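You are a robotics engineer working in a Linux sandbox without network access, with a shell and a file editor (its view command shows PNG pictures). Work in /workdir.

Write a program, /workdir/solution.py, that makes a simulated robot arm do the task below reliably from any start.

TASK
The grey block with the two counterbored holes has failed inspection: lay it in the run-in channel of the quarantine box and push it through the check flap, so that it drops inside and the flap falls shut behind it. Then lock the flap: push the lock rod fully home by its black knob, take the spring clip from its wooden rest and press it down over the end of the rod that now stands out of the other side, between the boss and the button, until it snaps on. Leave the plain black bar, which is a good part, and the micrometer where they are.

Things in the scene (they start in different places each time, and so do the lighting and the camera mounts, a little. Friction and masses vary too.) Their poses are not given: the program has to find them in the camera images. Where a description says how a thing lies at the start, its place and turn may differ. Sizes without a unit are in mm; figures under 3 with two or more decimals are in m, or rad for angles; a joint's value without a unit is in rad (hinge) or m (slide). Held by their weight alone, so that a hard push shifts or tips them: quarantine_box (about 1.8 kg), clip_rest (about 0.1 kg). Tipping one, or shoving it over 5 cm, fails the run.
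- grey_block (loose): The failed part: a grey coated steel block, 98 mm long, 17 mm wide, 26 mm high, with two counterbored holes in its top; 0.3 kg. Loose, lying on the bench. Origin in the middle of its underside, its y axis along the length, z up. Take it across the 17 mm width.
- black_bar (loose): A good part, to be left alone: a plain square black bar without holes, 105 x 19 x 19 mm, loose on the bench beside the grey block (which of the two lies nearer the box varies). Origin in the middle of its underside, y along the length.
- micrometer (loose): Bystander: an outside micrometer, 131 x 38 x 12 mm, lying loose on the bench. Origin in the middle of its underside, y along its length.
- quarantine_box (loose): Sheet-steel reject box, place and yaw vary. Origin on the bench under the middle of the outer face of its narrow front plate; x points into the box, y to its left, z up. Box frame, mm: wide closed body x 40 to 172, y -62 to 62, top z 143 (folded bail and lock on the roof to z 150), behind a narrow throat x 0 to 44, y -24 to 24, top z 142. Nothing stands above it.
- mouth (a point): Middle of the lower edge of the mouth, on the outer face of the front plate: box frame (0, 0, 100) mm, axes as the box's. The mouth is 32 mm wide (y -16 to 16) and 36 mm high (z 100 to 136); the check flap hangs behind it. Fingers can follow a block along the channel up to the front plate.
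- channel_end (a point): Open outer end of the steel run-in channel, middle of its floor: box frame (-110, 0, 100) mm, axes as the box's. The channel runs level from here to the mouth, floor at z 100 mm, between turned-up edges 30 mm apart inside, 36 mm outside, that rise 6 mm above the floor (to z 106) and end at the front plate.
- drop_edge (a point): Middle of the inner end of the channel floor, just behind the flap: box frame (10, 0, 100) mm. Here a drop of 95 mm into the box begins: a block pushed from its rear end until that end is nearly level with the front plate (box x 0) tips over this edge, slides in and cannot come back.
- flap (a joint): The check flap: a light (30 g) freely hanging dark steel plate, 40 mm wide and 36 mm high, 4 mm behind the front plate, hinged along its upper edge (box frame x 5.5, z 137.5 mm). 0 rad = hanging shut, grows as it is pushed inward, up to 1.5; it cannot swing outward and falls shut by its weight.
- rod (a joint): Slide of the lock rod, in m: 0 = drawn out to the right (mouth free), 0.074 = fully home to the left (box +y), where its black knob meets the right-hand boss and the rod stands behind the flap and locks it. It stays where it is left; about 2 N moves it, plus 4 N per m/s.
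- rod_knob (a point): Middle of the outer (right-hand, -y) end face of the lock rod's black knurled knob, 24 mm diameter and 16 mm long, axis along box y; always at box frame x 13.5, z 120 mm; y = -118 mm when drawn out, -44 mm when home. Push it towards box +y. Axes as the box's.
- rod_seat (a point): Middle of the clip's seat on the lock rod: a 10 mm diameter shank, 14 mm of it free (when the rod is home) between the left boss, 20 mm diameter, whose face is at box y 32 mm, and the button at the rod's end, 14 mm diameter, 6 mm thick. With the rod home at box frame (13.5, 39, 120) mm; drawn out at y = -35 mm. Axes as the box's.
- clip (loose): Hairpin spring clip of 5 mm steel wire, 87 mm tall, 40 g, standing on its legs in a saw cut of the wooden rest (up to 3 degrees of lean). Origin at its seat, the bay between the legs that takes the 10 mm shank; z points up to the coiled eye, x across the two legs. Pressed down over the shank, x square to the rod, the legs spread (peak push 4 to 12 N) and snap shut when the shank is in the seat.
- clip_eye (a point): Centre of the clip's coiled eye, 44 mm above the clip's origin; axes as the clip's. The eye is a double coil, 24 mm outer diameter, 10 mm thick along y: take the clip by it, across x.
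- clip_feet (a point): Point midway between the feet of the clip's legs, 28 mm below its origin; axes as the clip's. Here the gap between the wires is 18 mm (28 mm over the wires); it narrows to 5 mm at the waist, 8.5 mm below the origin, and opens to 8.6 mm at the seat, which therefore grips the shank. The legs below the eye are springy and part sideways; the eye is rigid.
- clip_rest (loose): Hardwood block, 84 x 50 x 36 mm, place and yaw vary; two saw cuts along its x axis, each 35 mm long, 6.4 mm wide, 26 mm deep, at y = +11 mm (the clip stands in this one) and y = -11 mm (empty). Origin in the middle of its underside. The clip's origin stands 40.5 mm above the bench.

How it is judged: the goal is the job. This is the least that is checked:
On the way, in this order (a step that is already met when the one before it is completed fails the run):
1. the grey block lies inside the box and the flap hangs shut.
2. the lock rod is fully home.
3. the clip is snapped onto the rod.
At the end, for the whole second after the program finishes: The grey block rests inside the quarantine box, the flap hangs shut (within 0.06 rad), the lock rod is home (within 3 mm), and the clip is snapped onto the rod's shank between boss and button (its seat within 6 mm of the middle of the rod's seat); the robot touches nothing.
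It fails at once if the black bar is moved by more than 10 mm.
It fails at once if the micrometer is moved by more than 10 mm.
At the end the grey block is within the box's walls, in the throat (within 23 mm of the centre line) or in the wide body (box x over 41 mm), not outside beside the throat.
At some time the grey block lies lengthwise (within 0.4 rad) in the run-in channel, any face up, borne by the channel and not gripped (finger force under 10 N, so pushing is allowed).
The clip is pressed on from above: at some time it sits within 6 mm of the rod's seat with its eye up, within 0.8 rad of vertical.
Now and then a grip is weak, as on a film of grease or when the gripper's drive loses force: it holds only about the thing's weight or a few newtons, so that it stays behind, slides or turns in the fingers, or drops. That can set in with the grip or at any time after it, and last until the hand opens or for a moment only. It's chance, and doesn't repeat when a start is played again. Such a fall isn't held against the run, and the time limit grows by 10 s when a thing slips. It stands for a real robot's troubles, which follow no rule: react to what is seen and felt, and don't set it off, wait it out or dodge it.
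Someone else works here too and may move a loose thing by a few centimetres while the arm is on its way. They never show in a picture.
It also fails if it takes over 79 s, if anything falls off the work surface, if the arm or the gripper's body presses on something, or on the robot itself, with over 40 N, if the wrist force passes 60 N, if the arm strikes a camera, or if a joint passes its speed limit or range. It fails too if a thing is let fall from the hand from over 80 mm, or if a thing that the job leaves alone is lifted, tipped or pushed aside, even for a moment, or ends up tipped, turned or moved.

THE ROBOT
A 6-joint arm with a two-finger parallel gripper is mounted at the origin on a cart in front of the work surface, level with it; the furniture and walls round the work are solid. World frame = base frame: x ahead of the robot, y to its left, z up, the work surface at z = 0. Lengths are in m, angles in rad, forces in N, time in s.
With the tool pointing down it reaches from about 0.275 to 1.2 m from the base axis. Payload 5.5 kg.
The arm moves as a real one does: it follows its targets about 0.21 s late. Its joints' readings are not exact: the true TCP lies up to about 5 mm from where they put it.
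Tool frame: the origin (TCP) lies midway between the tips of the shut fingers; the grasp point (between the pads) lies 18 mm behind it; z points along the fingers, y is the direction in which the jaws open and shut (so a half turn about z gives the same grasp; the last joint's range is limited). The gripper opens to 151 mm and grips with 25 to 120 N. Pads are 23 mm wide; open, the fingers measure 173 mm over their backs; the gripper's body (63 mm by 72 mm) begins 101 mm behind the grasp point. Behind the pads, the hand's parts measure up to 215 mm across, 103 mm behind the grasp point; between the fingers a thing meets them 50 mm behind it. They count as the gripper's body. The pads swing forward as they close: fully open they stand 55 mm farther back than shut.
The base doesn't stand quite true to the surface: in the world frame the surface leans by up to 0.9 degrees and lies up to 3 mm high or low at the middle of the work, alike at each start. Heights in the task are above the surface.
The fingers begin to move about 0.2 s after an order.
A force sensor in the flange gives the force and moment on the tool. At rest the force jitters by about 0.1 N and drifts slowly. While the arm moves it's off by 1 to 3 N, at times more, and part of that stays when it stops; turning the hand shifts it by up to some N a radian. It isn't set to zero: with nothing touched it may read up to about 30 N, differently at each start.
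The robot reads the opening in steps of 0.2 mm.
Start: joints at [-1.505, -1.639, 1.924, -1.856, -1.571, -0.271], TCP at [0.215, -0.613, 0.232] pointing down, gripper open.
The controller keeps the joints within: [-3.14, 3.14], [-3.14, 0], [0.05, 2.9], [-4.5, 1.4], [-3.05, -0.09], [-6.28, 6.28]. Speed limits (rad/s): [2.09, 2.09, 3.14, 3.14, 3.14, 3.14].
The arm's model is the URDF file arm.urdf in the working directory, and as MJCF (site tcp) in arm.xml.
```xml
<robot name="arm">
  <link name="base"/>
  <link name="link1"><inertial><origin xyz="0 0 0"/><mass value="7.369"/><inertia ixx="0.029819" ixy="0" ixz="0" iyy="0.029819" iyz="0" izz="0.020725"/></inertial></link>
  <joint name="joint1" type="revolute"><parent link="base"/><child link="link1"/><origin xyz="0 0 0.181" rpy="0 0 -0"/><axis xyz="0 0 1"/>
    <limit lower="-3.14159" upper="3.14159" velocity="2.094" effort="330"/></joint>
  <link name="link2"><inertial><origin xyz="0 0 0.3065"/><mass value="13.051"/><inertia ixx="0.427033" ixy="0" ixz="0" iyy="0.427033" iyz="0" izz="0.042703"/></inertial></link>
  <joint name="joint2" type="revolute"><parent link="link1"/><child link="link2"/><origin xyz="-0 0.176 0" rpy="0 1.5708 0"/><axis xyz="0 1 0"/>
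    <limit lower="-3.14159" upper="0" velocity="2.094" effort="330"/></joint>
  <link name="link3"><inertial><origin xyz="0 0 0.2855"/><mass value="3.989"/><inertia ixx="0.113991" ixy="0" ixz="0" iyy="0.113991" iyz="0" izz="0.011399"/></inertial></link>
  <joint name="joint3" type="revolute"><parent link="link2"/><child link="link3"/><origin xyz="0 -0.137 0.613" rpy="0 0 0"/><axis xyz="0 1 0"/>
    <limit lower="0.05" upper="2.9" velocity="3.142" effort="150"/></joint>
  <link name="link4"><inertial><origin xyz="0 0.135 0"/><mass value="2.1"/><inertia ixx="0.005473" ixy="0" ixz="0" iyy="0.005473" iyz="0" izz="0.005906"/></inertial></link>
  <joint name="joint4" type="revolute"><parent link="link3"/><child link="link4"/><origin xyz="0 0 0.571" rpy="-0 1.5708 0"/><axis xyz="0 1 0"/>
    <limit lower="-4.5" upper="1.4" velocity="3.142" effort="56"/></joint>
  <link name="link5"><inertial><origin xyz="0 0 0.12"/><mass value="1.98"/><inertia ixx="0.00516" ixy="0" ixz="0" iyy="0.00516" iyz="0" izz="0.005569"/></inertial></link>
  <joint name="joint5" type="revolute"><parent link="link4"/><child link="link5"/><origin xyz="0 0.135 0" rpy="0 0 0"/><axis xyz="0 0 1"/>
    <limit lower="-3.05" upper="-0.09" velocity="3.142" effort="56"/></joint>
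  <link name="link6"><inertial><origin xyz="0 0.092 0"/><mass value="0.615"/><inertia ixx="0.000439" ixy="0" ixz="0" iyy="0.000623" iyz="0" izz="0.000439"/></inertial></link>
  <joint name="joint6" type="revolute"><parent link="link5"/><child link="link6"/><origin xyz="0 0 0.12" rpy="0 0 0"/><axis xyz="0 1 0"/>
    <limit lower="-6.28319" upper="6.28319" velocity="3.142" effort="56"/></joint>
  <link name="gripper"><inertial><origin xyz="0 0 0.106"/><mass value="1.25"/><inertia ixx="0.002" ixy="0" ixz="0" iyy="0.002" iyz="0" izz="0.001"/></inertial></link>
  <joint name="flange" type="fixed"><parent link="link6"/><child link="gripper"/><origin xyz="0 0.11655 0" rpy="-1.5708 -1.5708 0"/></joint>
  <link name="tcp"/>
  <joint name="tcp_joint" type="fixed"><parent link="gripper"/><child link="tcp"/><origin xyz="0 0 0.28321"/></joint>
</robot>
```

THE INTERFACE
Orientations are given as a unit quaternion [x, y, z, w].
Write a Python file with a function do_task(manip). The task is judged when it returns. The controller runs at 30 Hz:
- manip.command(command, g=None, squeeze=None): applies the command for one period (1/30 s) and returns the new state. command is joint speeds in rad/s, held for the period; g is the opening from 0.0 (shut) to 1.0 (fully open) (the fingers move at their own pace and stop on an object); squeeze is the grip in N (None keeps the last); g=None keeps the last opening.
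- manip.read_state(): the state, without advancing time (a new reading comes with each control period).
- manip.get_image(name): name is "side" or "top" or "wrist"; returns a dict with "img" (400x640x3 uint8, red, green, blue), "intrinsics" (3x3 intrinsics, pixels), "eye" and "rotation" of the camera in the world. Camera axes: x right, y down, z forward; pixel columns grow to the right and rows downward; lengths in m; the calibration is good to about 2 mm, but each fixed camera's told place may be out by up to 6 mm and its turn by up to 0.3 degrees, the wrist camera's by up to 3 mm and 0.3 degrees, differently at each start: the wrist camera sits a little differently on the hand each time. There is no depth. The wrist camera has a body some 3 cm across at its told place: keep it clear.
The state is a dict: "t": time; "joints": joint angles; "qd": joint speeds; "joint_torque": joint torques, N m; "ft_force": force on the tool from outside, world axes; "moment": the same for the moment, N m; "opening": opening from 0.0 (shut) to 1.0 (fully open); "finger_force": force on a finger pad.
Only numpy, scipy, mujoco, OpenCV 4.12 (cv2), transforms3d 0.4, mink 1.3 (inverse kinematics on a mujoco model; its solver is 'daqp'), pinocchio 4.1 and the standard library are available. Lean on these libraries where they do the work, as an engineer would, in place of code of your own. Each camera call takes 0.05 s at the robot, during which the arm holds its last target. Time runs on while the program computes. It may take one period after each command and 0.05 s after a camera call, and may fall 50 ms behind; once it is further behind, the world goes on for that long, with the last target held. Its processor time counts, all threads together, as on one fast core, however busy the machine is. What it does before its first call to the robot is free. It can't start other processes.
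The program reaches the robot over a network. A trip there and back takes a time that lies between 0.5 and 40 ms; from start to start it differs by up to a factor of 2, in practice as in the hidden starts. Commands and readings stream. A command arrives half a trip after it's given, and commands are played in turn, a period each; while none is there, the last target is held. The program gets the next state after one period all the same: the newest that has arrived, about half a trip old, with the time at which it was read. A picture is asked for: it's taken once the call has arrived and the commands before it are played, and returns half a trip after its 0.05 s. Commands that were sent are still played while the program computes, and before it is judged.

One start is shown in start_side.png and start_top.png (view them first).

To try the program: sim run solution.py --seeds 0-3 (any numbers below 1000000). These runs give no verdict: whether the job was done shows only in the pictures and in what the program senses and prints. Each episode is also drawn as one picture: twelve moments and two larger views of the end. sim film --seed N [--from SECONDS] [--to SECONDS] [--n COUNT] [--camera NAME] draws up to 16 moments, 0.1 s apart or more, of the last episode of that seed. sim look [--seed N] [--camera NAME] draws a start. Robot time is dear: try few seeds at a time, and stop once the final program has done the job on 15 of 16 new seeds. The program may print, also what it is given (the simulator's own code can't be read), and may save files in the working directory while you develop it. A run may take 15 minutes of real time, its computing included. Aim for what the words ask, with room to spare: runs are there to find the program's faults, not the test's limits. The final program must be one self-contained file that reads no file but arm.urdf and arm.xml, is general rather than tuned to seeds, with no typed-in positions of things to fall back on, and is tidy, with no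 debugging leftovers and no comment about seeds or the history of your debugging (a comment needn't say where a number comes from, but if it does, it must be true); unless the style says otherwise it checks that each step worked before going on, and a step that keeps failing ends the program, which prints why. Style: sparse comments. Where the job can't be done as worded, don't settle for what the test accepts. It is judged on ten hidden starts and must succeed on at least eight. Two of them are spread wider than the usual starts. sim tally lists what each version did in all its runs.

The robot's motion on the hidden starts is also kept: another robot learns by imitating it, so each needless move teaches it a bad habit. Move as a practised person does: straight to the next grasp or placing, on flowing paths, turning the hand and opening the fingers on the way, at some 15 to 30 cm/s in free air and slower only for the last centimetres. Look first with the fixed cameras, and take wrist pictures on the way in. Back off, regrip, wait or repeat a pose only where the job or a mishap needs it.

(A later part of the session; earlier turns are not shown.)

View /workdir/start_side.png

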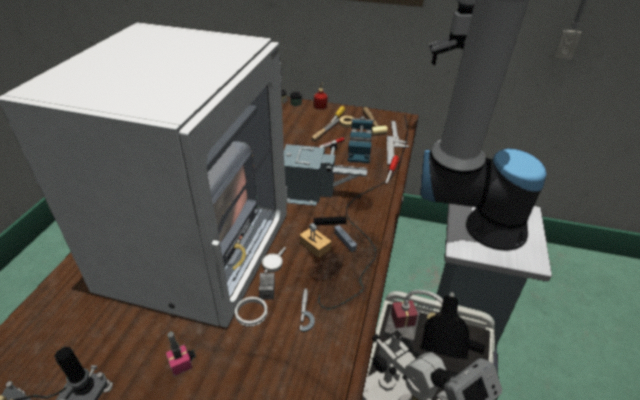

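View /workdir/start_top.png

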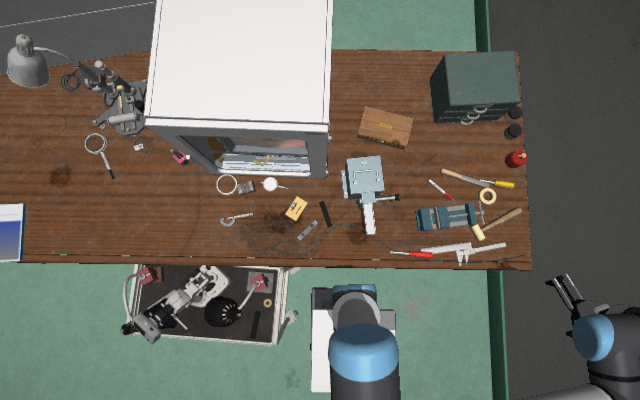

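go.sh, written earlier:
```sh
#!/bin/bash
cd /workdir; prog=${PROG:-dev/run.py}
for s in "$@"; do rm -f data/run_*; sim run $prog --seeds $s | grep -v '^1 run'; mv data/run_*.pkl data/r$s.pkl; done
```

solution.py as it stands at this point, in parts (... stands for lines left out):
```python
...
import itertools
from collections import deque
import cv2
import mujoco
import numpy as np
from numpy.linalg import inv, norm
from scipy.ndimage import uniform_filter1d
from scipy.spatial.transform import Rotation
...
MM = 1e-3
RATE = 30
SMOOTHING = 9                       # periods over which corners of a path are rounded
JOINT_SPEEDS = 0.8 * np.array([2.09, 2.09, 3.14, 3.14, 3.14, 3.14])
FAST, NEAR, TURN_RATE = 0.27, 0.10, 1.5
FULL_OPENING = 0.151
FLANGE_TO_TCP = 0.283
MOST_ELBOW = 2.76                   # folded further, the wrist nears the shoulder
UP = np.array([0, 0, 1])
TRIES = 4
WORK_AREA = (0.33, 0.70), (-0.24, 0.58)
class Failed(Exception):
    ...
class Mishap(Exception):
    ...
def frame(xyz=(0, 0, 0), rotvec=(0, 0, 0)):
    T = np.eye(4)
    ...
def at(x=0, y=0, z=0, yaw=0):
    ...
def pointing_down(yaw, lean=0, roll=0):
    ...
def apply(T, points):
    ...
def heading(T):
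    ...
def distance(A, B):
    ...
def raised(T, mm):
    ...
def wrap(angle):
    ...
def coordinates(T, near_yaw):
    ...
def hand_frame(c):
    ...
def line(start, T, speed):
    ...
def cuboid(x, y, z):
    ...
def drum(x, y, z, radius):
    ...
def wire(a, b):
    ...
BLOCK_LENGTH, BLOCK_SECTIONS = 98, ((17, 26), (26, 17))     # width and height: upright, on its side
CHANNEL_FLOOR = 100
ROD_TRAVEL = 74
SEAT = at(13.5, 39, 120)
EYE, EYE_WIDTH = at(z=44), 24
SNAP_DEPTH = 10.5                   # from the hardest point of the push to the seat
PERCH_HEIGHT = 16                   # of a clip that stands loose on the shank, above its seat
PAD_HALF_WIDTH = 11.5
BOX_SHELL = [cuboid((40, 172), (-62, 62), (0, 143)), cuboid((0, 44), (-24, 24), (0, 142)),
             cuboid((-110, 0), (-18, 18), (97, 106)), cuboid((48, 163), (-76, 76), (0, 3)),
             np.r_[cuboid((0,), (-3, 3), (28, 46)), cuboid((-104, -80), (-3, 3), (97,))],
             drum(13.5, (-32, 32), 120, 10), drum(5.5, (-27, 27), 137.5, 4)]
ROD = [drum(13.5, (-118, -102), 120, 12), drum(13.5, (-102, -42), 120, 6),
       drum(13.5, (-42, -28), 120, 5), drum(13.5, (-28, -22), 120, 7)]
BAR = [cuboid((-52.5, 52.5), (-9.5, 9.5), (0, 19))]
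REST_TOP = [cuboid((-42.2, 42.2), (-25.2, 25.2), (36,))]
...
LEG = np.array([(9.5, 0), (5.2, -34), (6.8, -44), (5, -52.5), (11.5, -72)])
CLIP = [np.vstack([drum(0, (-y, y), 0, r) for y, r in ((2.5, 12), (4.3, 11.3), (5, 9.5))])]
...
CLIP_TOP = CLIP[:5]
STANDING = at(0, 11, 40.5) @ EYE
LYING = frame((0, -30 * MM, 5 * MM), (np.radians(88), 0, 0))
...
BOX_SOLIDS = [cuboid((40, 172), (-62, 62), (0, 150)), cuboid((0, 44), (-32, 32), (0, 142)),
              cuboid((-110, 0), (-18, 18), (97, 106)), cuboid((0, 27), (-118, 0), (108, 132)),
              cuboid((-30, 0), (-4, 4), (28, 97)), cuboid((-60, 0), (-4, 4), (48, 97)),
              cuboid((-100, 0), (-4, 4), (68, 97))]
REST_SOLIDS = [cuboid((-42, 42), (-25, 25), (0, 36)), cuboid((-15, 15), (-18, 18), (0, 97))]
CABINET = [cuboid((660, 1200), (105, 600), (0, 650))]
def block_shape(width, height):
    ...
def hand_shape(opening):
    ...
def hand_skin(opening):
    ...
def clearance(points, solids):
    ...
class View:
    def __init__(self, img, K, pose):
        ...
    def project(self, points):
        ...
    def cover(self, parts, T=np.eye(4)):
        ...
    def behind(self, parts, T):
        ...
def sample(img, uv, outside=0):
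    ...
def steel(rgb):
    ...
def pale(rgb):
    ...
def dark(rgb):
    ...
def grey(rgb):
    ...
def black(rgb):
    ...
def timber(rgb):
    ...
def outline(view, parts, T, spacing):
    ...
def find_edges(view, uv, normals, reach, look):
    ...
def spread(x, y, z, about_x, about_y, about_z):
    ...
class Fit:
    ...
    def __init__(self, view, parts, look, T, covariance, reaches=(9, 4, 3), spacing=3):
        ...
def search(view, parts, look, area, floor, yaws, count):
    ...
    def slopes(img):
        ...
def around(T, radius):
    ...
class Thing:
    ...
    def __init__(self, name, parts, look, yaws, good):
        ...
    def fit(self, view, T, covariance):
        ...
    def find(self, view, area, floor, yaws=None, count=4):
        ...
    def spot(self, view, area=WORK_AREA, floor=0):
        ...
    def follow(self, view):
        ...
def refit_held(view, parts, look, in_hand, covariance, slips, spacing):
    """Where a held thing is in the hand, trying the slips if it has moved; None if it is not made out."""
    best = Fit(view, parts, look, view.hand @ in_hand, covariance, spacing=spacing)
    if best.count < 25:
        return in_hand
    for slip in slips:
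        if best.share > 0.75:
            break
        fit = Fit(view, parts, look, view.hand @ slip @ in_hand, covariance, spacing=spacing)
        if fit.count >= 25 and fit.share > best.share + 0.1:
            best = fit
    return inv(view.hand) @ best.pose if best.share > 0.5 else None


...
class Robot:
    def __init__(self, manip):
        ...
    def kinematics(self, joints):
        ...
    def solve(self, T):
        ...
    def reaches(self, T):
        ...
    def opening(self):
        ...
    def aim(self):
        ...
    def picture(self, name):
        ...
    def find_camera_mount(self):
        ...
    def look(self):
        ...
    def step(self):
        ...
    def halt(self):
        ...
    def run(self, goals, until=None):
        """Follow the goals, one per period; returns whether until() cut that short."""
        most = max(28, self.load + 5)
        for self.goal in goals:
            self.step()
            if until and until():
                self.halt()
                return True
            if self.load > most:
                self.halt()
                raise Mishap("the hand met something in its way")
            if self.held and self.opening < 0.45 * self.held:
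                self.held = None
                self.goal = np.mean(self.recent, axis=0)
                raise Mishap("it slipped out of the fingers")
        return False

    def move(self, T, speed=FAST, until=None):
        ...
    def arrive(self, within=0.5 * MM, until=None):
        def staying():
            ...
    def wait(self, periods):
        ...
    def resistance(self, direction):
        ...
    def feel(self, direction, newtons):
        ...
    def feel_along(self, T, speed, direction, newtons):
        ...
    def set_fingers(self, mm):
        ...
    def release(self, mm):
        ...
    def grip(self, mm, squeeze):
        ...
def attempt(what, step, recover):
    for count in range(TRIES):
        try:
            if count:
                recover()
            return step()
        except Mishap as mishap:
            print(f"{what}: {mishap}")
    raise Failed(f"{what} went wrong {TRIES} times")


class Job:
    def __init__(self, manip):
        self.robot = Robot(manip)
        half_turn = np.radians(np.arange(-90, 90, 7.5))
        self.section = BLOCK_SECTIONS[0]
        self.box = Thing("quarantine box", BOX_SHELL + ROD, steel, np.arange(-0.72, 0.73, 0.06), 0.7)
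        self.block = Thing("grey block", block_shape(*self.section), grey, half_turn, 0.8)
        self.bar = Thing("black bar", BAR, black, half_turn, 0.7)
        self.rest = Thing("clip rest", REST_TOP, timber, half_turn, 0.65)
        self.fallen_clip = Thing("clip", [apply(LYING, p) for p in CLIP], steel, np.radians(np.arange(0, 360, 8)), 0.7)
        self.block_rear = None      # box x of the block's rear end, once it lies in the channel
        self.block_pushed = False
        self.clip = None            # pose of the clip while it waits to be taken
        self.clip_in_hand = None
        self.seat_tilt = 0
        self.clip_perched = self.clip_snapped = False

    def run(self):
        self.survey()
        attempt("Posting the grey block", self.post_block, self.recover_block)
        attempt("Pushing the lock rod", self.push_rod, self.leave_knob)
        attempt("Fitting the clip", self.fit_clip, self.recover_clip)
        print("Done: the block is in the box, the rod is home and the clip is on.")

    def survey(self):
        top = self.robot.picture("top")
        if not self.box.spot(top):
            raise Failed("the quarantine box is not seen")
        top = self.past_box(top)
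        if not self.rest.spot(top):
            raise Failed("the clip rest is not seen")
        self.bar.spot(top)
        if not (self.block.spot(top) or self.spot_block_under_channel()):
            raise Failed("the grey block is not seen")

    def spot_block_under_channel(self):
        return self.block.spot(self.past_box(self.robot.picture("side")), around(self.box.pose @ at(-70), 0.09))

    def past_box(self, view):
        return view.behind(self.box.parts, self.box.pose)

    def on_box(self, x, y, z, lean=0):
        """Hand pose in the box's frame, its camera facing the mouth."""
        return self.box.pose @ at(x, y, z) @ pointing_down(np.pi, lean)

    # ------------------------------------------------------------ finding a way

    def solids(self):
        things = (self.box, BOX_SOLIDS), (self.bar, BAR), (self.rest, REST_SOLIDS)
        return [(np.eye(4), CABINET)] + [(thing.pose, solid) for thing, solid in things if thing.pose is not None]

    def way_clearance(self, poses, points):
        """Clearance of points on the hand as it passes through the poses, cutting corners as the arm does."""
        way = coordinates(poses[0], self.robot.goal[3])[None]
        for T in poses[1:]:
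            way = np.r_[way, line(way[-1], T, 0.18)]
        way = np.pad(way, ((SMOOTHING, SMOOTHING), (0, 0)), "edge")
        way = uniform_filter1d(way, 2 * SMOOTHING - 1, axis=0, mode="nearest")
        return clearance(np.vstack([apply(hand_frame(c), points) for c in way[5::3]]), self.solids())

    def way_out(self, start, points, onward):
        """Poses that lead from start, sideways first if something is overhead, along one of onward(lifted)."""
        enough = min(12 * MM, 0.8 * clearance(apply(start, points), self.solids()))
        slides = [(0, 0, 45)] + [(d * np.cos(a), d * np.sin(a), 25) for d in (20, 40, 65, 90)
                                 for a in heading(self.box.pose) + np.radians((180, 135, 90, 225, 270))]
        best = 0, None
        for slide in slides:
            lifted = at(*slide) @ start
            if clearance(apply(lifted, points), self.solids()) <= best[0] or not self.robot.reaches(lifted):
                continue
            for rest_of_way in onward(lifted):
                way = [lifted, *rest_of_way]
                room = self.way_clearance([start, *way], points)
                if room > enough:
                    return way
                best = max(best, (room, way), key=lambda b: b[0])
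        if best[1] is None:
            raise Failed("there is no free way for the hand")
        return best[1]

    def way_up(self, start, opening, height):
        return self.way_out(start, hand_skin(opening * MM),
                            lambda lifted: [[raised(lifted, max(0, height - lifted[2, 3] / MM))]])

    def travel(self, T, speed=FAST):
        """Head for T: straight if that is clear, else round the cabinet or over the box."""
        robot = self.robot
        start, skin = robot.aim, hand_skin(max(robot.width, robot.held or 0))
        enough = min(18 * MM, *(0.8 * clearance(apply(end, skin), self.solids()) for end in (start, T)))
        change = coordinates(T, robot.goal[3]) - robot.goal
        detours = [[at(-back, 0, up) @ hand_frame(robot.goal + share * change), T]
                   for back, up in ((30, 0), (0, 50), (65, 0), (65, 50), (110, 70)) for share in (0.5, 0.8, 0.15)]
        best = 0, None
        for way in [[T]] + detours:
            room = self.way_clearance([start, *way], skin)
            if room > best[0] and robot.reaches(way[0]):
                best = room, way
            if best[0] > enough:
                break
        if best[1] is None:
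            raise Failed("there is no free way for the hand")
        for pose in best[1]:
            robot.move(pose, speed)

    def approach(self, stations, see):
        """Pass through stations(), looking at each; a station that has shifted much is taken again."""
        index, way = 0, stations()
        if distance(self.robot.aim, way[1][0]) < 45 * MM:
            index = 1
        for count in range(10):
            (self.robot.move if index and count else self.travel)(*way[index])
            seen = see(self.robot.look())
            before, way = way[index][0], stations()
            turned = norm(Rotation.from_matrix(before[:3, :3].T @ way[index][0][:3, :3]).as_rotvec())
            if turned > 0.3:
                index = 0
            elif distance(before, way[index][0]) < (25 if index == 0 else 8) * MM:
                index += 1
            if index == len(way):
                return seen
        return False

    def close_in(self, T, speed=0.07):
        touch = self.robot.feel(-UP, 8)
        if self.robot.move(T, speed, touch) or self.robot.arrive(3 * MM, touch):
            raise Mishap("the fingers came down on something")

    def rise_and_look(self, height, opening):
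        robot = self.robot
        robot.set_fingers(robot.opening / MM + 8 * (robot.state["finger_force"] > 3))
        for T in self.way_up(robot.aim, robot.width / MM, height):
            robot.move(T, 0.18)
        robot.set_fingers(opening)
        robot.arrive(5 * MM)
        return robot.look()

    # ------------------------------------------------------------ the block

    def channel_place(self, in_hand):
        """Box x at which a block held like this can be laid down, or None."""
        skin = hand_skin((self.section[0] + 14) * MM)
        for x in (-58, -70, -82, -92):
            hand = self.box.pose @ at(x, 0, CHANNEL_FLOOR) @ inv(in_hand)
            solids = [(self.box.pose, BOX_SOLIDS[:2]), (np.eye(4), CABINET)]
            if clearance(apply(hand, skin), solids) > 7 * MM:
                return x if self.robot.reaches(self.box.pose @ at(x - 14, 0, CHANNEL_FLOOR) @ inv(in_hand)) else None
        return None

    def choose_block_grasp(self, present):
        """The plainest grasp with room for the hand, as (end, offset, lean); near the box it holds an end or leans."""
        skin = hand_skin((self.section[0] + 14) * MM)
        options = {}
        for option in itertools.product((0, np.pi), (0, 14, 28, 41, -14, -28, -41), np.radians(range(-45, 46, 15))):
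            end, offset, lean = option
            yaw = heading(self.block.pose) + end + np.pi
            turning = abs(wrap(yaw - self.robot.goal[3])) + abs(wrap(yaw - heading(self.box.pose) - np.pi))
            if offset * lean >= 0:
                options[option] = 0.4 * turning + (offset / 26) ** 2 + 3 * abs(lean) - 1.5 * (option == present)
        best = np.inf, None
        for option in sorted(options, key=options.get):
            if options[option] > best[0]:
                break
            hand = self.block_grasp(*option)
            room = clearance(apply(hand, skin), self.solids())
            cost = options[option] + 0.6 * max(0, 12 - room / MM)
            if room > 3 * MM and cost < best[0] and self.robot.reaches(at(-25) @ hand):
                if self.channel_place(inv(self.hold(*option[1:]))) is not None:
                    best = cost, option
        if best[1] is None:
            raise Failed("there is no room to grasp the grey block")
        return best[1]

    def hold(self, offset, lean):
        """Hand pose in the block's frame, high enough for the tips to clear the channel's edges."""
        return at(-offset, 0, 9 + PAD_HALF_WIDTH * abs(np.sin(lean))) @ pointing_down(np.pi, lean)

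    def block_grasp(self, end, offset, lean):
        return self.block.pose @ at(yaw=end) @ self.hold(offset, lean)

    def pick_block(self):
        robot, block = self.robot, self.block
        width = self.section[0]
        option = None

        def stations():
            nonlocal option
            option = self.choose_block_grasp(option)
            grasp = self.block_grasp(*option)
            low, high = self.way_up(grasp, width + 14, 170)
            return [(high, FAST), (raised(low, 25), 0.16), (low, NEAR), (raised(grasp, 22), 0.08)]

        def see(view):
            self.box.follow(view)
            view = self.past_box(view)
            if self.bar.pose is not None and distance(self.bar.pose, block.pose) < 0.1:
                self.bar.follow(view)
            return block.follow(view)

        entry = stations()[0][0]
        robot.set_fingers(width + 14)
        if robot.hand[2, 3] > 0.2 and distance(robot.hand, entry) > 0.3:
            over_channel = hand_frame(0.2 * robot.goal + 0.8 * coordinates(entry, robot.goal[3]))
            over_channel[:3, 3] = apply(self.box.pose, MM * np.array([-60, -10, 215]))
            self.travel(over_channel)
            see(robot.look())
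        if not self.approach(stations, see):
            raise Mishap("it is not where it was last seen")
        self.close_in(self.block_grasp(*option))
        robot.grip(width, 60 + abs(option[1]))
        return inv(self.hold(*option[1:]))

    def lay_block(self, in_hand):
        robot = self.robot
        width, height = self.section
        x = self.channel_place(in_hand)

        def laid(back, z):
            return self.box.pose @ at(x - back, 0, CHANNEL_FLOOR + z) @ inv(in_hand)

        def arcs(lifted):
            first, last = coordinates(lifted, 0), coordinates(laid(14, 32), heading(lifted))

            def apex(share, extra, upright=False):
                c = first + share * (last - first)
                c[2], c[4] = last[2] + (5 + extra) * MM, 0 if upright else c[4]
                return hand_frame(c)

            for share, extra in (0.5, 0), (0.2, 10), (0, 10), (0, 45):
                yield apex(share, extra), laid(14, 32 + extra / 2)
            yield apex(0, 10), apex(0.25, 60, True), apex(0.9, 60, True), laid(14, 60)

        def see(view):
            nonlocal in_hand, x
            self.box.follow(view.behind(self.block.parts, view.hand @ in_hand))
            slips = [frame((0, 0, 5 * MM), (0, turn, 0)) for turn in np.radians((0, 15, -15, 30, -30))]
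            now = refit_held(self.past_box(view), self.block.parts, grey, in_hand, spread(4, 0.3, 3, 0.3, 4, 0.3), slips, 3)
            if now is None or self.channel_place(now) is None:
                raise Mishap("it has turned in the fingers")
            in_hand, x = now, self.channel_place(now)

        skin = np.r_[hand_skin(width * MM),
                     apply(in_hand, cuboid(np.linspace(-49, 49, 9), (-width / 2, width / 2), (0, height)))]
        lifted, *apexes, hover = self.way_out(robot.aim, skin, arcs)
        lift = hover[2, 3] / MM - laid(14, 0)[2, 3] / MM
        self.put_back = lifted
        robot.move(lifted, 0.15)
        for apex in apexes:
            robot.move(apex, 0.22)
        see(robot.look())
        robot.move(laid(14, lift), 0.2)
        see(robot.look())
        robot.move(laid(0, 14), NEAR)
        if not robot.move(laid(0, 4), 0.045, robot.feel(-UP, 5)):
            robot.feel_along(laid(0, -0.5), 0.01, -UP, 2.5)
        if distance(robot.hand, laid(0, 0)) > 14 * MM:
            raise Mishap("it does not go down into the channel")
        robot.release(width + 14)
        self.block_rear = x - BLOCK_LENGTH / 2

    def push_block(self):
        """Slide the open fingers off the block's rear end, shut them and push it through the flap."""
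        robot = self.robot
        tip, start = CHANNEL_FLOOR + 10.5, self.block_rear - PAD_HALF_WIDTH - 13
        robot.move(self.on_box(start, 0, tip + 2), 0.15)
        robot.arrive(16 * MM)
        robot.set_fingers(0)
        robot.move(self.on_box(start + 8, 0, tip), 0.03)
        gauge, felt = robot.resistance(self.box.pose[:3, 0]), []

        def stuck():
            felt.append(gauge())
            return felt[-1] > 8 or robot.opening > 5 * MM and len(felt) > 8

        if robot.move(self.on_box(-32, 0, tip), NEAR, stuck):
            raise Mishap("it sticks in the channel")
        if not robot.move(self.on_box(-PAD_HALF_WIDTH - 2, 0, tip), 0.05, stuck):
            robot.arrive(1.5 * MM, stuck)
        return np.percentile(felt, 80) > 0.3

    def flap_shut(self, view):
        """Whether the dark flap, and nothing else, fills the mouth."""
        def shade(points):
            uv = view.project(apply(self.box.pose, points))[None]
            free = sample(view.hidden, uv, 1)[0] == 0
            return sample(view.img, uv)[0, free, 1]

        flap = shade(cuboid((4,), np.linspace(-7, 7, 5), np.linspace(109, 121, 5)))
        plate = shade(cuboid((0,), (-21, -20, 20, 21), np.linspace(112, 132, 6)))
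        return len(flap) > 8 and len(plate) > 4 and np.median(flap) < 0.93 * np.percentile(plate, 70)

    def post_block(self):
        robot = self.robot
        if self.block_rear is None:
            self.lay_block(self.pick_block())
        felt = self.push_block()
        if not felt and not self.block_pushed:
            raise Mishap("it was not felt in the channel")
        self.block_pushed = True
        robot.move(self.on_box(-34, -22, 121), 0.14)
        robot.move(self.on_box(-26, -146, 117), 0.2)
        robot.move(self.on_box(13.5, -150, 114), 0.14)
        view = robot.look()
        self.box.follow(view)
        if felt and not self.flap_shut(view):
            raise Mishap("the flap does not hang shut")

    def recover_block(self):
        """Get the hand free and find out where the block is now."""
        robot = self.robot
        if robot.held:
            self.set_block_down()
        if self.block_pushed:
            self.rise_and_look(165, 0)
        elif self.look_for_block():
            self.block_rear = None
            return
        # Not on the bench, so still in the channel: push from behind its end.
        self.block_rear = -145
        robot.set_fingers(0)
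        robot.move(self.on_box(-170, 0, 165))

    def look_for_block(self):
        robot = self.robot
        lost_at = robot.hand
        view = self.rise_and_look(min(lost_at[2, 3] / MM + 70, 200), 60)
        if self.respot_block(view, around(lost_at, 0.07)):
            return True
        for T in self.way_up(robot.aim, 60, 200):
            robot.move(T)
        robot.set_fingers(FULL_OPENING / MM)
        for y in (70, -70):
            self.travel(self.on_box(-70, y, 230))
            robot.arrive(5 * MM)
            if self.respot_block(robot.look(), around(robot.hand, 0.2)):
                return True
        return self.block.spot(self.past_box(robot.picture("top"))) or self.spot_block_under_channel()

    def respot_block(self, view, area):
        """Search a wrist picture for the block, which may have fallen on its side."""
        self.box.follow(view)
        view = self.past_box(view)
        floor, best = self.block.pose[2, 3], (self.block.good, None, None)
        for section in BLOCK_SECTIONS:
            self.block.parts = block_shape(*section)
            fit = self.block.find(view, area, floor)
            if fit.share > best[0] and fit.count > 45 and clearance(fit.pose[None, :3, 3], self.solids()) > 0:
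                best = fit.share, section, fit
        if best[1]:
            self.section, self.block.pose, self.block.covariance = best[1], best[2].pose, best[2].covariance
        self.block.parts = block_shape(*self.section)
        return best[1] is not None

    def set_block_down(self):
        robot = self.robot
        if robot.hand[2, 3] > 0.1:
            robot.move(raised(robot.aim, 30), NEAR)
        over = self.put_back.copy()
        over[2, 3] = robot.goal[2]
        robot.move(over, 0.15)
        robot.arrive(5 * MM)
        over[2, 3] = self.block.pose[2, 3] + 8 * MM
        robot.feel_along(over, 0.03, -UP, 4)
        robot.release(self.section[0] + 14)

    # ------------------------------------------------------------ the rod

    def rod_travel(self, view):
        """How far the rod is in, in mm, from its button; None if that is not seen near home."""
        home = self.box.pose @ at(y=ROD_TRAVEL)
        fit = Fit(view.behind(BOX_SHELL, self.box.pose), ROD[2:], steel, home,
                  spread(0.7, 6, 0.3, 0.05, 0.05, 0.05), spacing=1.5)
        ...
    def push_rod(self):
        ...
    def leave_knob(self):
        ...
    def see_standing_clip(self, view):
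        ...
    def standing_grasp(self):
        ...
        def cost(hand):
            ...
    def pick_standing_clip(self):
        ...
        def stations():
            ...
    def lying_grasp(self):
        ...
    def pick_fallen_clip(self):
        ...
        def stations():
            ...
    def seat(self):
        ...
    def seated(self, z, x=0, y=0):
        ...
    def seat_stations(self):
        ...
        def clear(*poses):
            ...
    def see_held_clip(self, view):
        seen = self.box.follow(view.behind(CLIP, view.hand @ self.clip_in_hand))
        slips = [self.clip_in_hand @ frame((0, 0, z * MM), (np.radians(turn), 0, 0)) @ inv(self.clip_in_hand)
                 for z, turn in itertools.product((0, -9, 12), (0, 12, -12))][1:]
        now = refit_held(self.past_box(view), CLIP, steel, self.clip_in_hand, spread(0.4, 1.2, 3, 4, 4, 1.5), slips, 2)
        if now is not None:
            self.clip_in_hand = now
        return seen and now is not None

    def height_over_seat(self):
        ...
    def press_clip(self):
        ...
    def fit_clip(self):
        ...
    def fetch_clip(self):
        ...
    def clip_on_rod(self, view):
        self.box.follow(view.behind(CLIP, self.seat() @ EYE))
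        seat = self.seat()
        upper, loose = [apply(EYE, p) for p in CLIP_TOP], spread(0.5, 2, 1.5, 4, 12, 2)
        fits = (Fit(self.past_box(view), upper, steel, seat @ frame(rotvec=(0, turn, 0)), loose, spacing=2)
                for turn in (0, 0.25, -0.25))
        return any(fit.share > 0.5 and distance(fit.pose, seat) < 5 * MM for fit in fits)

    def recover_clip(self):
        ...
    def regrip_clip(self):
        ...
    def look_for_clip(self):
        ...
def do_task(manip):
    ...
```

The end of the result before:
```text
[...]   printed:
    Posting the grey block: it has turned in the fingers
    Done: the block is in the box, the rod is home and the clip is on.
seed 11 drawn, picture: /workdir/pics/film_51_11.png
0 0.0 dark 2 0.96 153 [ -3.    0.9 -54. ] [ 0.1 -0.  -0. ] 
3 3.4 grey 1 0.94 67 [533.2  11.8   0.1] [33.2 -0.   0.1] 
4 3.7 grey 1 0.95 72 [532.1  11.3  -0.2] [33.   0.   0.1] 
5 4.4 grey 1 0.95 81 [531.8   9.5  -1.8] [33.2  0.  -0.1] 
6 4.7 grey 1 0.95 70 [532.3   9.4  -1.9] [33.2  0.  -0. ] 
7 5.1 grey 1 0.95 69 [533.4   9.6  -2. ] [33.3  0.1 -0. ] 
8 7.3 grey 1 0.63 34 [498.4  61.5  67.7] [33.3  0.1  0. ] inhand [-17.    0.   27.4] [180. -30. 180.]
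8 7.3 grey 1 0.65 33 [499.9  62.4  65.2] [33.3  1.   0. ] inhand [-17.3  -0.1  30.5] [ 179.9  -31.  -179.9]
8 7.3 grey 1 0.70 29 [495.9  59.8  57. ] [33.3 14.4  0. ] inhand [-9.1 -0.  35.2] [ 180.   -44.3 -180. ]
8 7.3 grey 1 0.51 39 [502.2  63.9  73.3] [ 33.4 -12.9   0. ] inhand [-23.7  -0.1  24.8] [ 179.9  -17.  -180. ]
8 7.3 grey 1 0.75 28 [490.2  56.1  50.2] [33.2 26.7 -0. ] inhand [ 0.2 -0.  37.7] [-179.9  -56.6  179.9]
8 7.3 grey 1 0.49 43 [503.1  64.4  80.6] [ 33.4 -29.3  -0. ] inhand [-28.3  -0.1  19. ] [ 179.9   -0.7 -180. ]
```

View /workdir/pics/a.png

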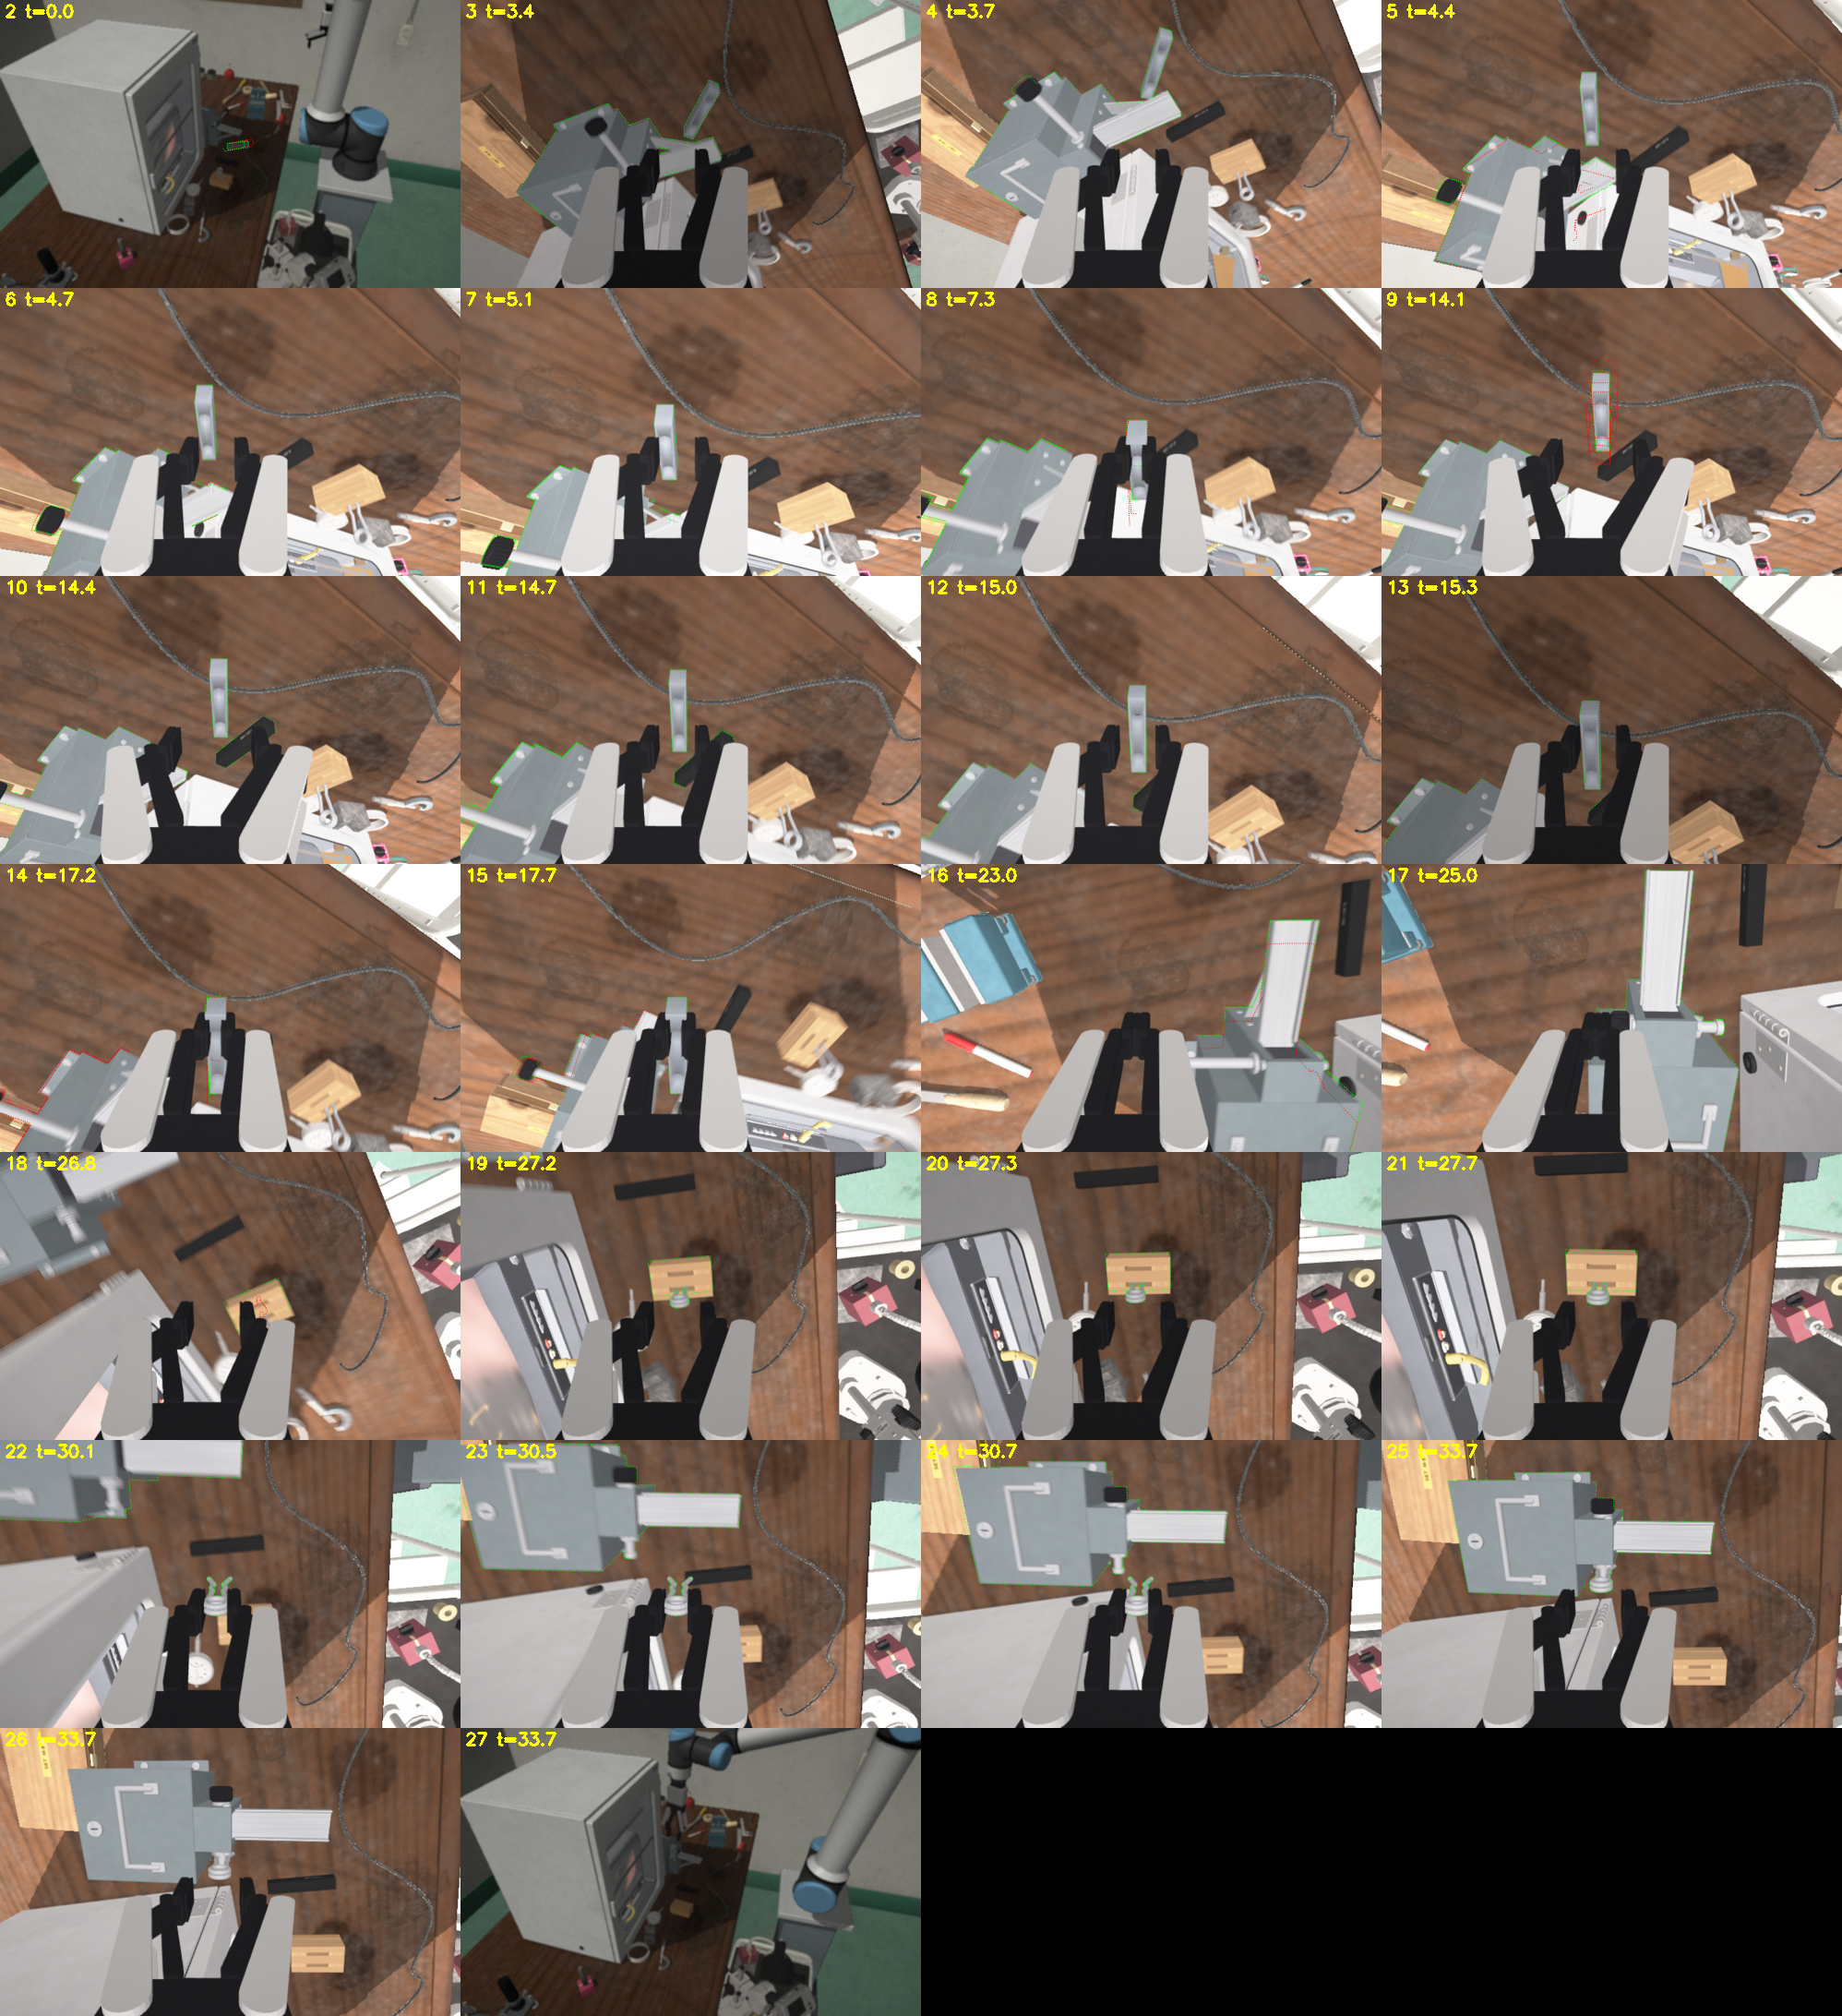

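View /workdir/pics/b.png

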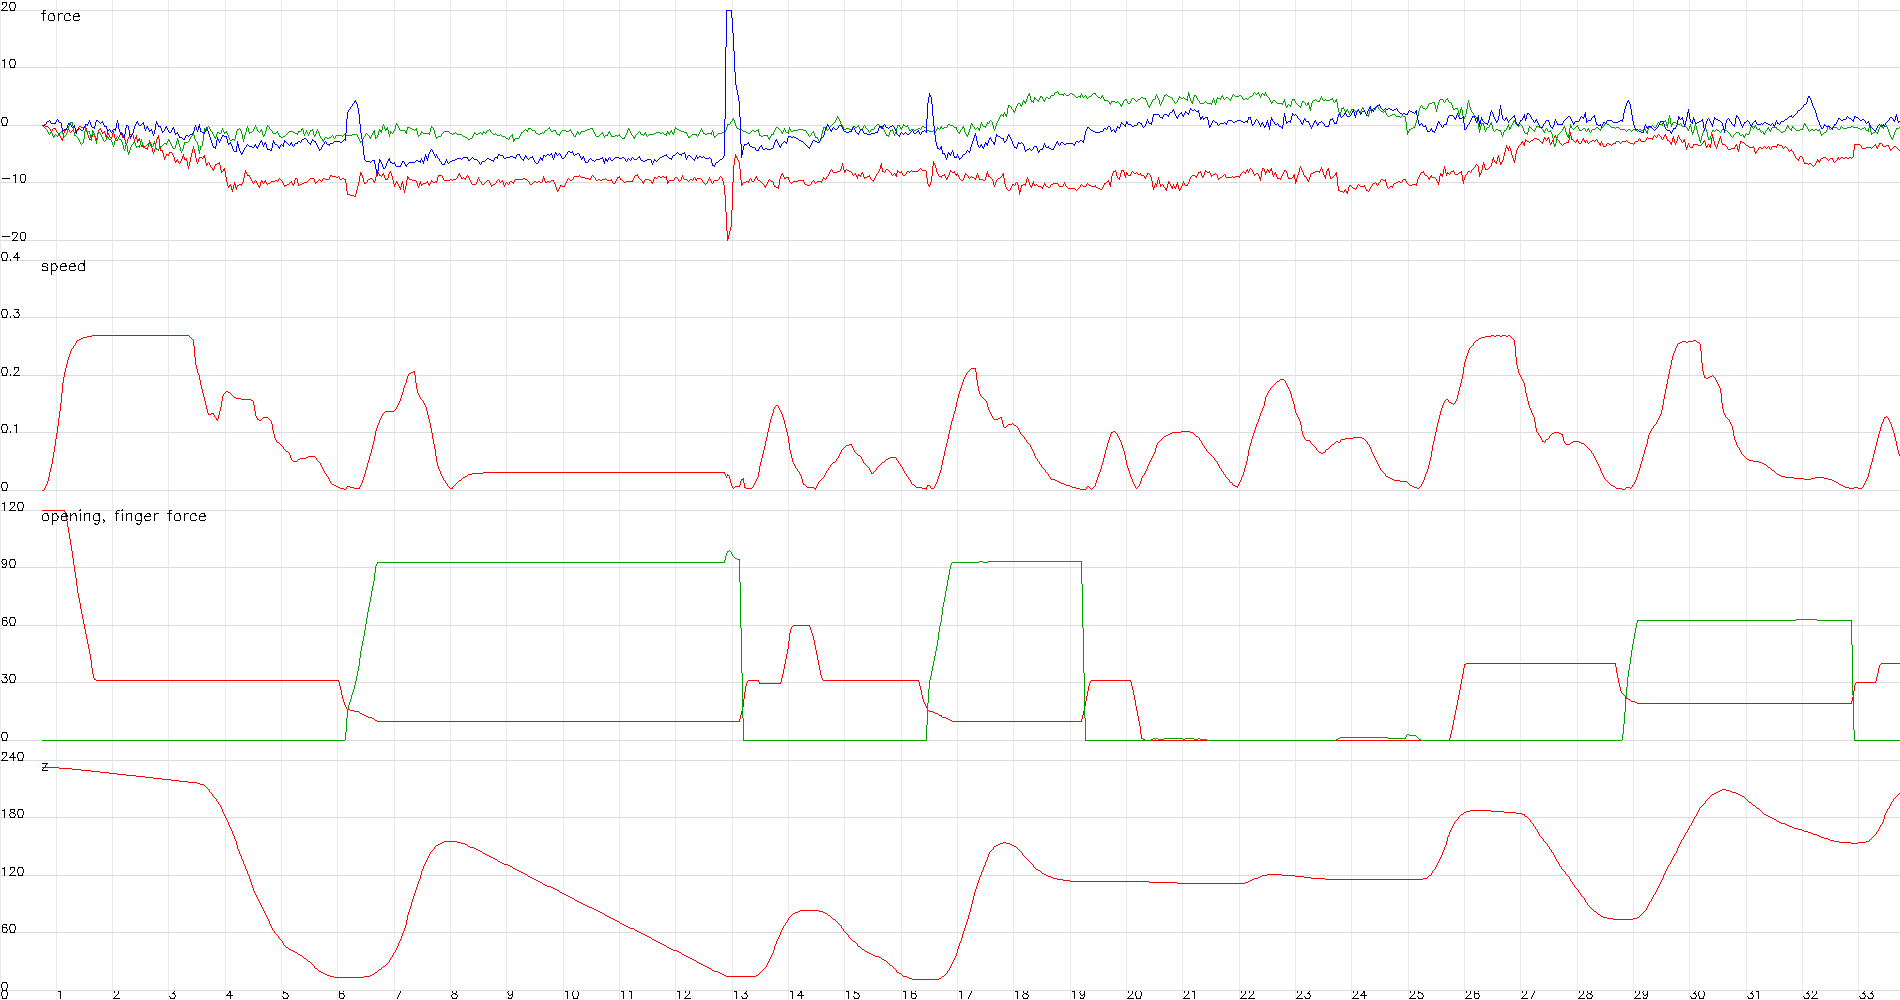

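```bash
cd /workdir; python3 - <<'E'
s=open('solution.py').read()
def rep(a,b,n=1):
    global s
    assert s.count(a)==n,(s.count(a),a); s=s.replace(a,b)
rep('''        if best.share > 0.75:
            break
        fit = Fit(view, parts, look, view.hand @ slip @ in_hand, covariance, spacing=spacing)
        if fit.count >= 25 and fit.share > best.share + 0.1:
''','''        if best.share > 0.65:
            break
        fit = Fit(view, parts, look, view.hand @ slip @ in_hand, covariance, spacing=spacing)
        if fit.share > best.share + 0.15 and fit.share * fit.count > 1.2 * best.share * best.count:
''')
rep("if best.share > 0.5 else None","if best.share > 0.45 else None")
rep("self.opening < 0.45 * self.held","self.opening < 4 * MM")
rep("60 + abs(option[1]))","60 + abs(option[1]) / 2)")
rep('''    def on_box(''','''    def against_bench(self, view):
        """The picture without the things against which a held one cannot be made out."""
        below_camera = np.minimum(CABINET[0], (9, 9, view.pose[2, 3] - 0.08))
        view = self.past_box(view).behind([below_camera], np.eye(4))
        return view if self.bar.pose is None else view.behind(BAR, self.bar.pose)

    def on_box(''')
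rep("refit_held(self.past_box(view),","refit_held(self.against_bench(view),",2)
rep("fits = (Fit(self.past_box(view), upper","fits = (Fit(self.against_bench(view), upper")
rep("return any(fit.share > 0.5 and distance(fit.pose, seat) < 5 * MM for fit in fits)","return any(fit.count < 15 or fit.share > 0.5 and distance(fit.pose, seat) < 5 * MM for fit in fits)")
a=s.index("    def set_block_down(");b=s.index("    # ------------------------------------------------------------ the rod")
s=s[:a]+'''    def set_block_down(self):
        robot = self.robot
        if robot.hand[2, 3] > 0.1:
            robot.move(raised(robot.aim, 30), NEAR)
        robot.move(raised(self.put_back, (robot.goal[2] - self.put_back[2, 3]) / MM), 0.15)
        robot.arrive(5 * MM)
        robot.firmness = 25
        touch = robot.feel(-UP, 4)
        for height, speed in (100, NEAR), (26, 0.04), (7, 0.012):
            if robot.move(raised(robot.aim, min(0, height - robot.goal[2] / MM)), speed, touch):
                break
        robot.release(self.section[0] + 14)

'''+s[b:]
rep('''        self.block_pushed = False
''','''        self.block_pushed = False
        self.put_back = None        # hand pose over a free spot for the block
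''')
open('solution.py','w').write(s)
E
dev/go.sh 8 21 35 16 26 2
```

```text
seed 8: ran (27.63 s, 0.57 s of it while the program computed)
  peaks (forces smoothed over 0.04 s; joint_speed as a share of its limit): {'wrist_N': 7.08, 'joint_speed': 0.71}; upsets: ['grey_block was moved 16 mm at 3.9 s']
  printed:
    Done: the block is in the box, the rod is home and the clip is on.
seed 8 drawn, picture: /workdir/pics/film_52_8.png
seed 21: ran (25.09 s, 0.56 s of it while the program computed)
  peaks (forces smoothed over 0.04 s; joint_speed as a share of its limit): {'wrist_N': 6.63, 'joint_speed': 0.66}
  printed:
    Done: the block is in the box, the rod is home and the clip is on.
seed 21 drawn, picture: /workdir/pics/film_53_21.png
seed 35: ran (27.26 s, 0.54 s of it while the program computed)
  peaks (forces smoothed over 0.04 s; joint_speed as a share of its limit): {'wrist_N': 10.68, 'joint_speed': 0.42}; upsets: ['grey_block was moved 22 mm at 3.2 s']
  printed:
    Done: the block is in the box, the rod is home and the clip is on.
seed 35 drawn, picture: /workdir/pics/film_54_35.png
seed 16: ran (26.3 s, 0.6 s of it while the program computed)
  peaks (forces smoothed over 0.04 s; joint_speed as a share of its limit): {'wrist_N': 6.38, 'joint_speed': 0.48}; upsets: ['grey_block was moved 20 mm at 3.8 s']
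  printed:
    Done: the block is in the box, the rod is home and the clip is on.
seed 16 drawn, picture: /workdir/pics/film_55_16.png
seed 26: ran (25.22 s, 0.57 s of it while the program computed)
  peaks (forces smoothed over 0.04 s; joint_speed as a share of its limit): {'wrist_N': 9.7, 'joint_speed': 0.36}
  printed:
    Done: the block is in the box, the rod is home and the clip is on.
seed 26 drawn, picture: /workdir/pics/film_56_26.png
seed 2: ran (28.15 s, 0.58 s of it while the program computed)
  peaks (forces smoothed over 0.04 s; joint_speed as a share of its limit): {'wrist_N': 11.26, 'joint_speed': 0.28}; upsets: ['grey_block was moved 19 mm at 4.3 s']
  printed:
    Done: the block is in the box, the rod is home and the clip is on.
seed 2 drawn, picture: /workdir/pics/film_57_2.png
```

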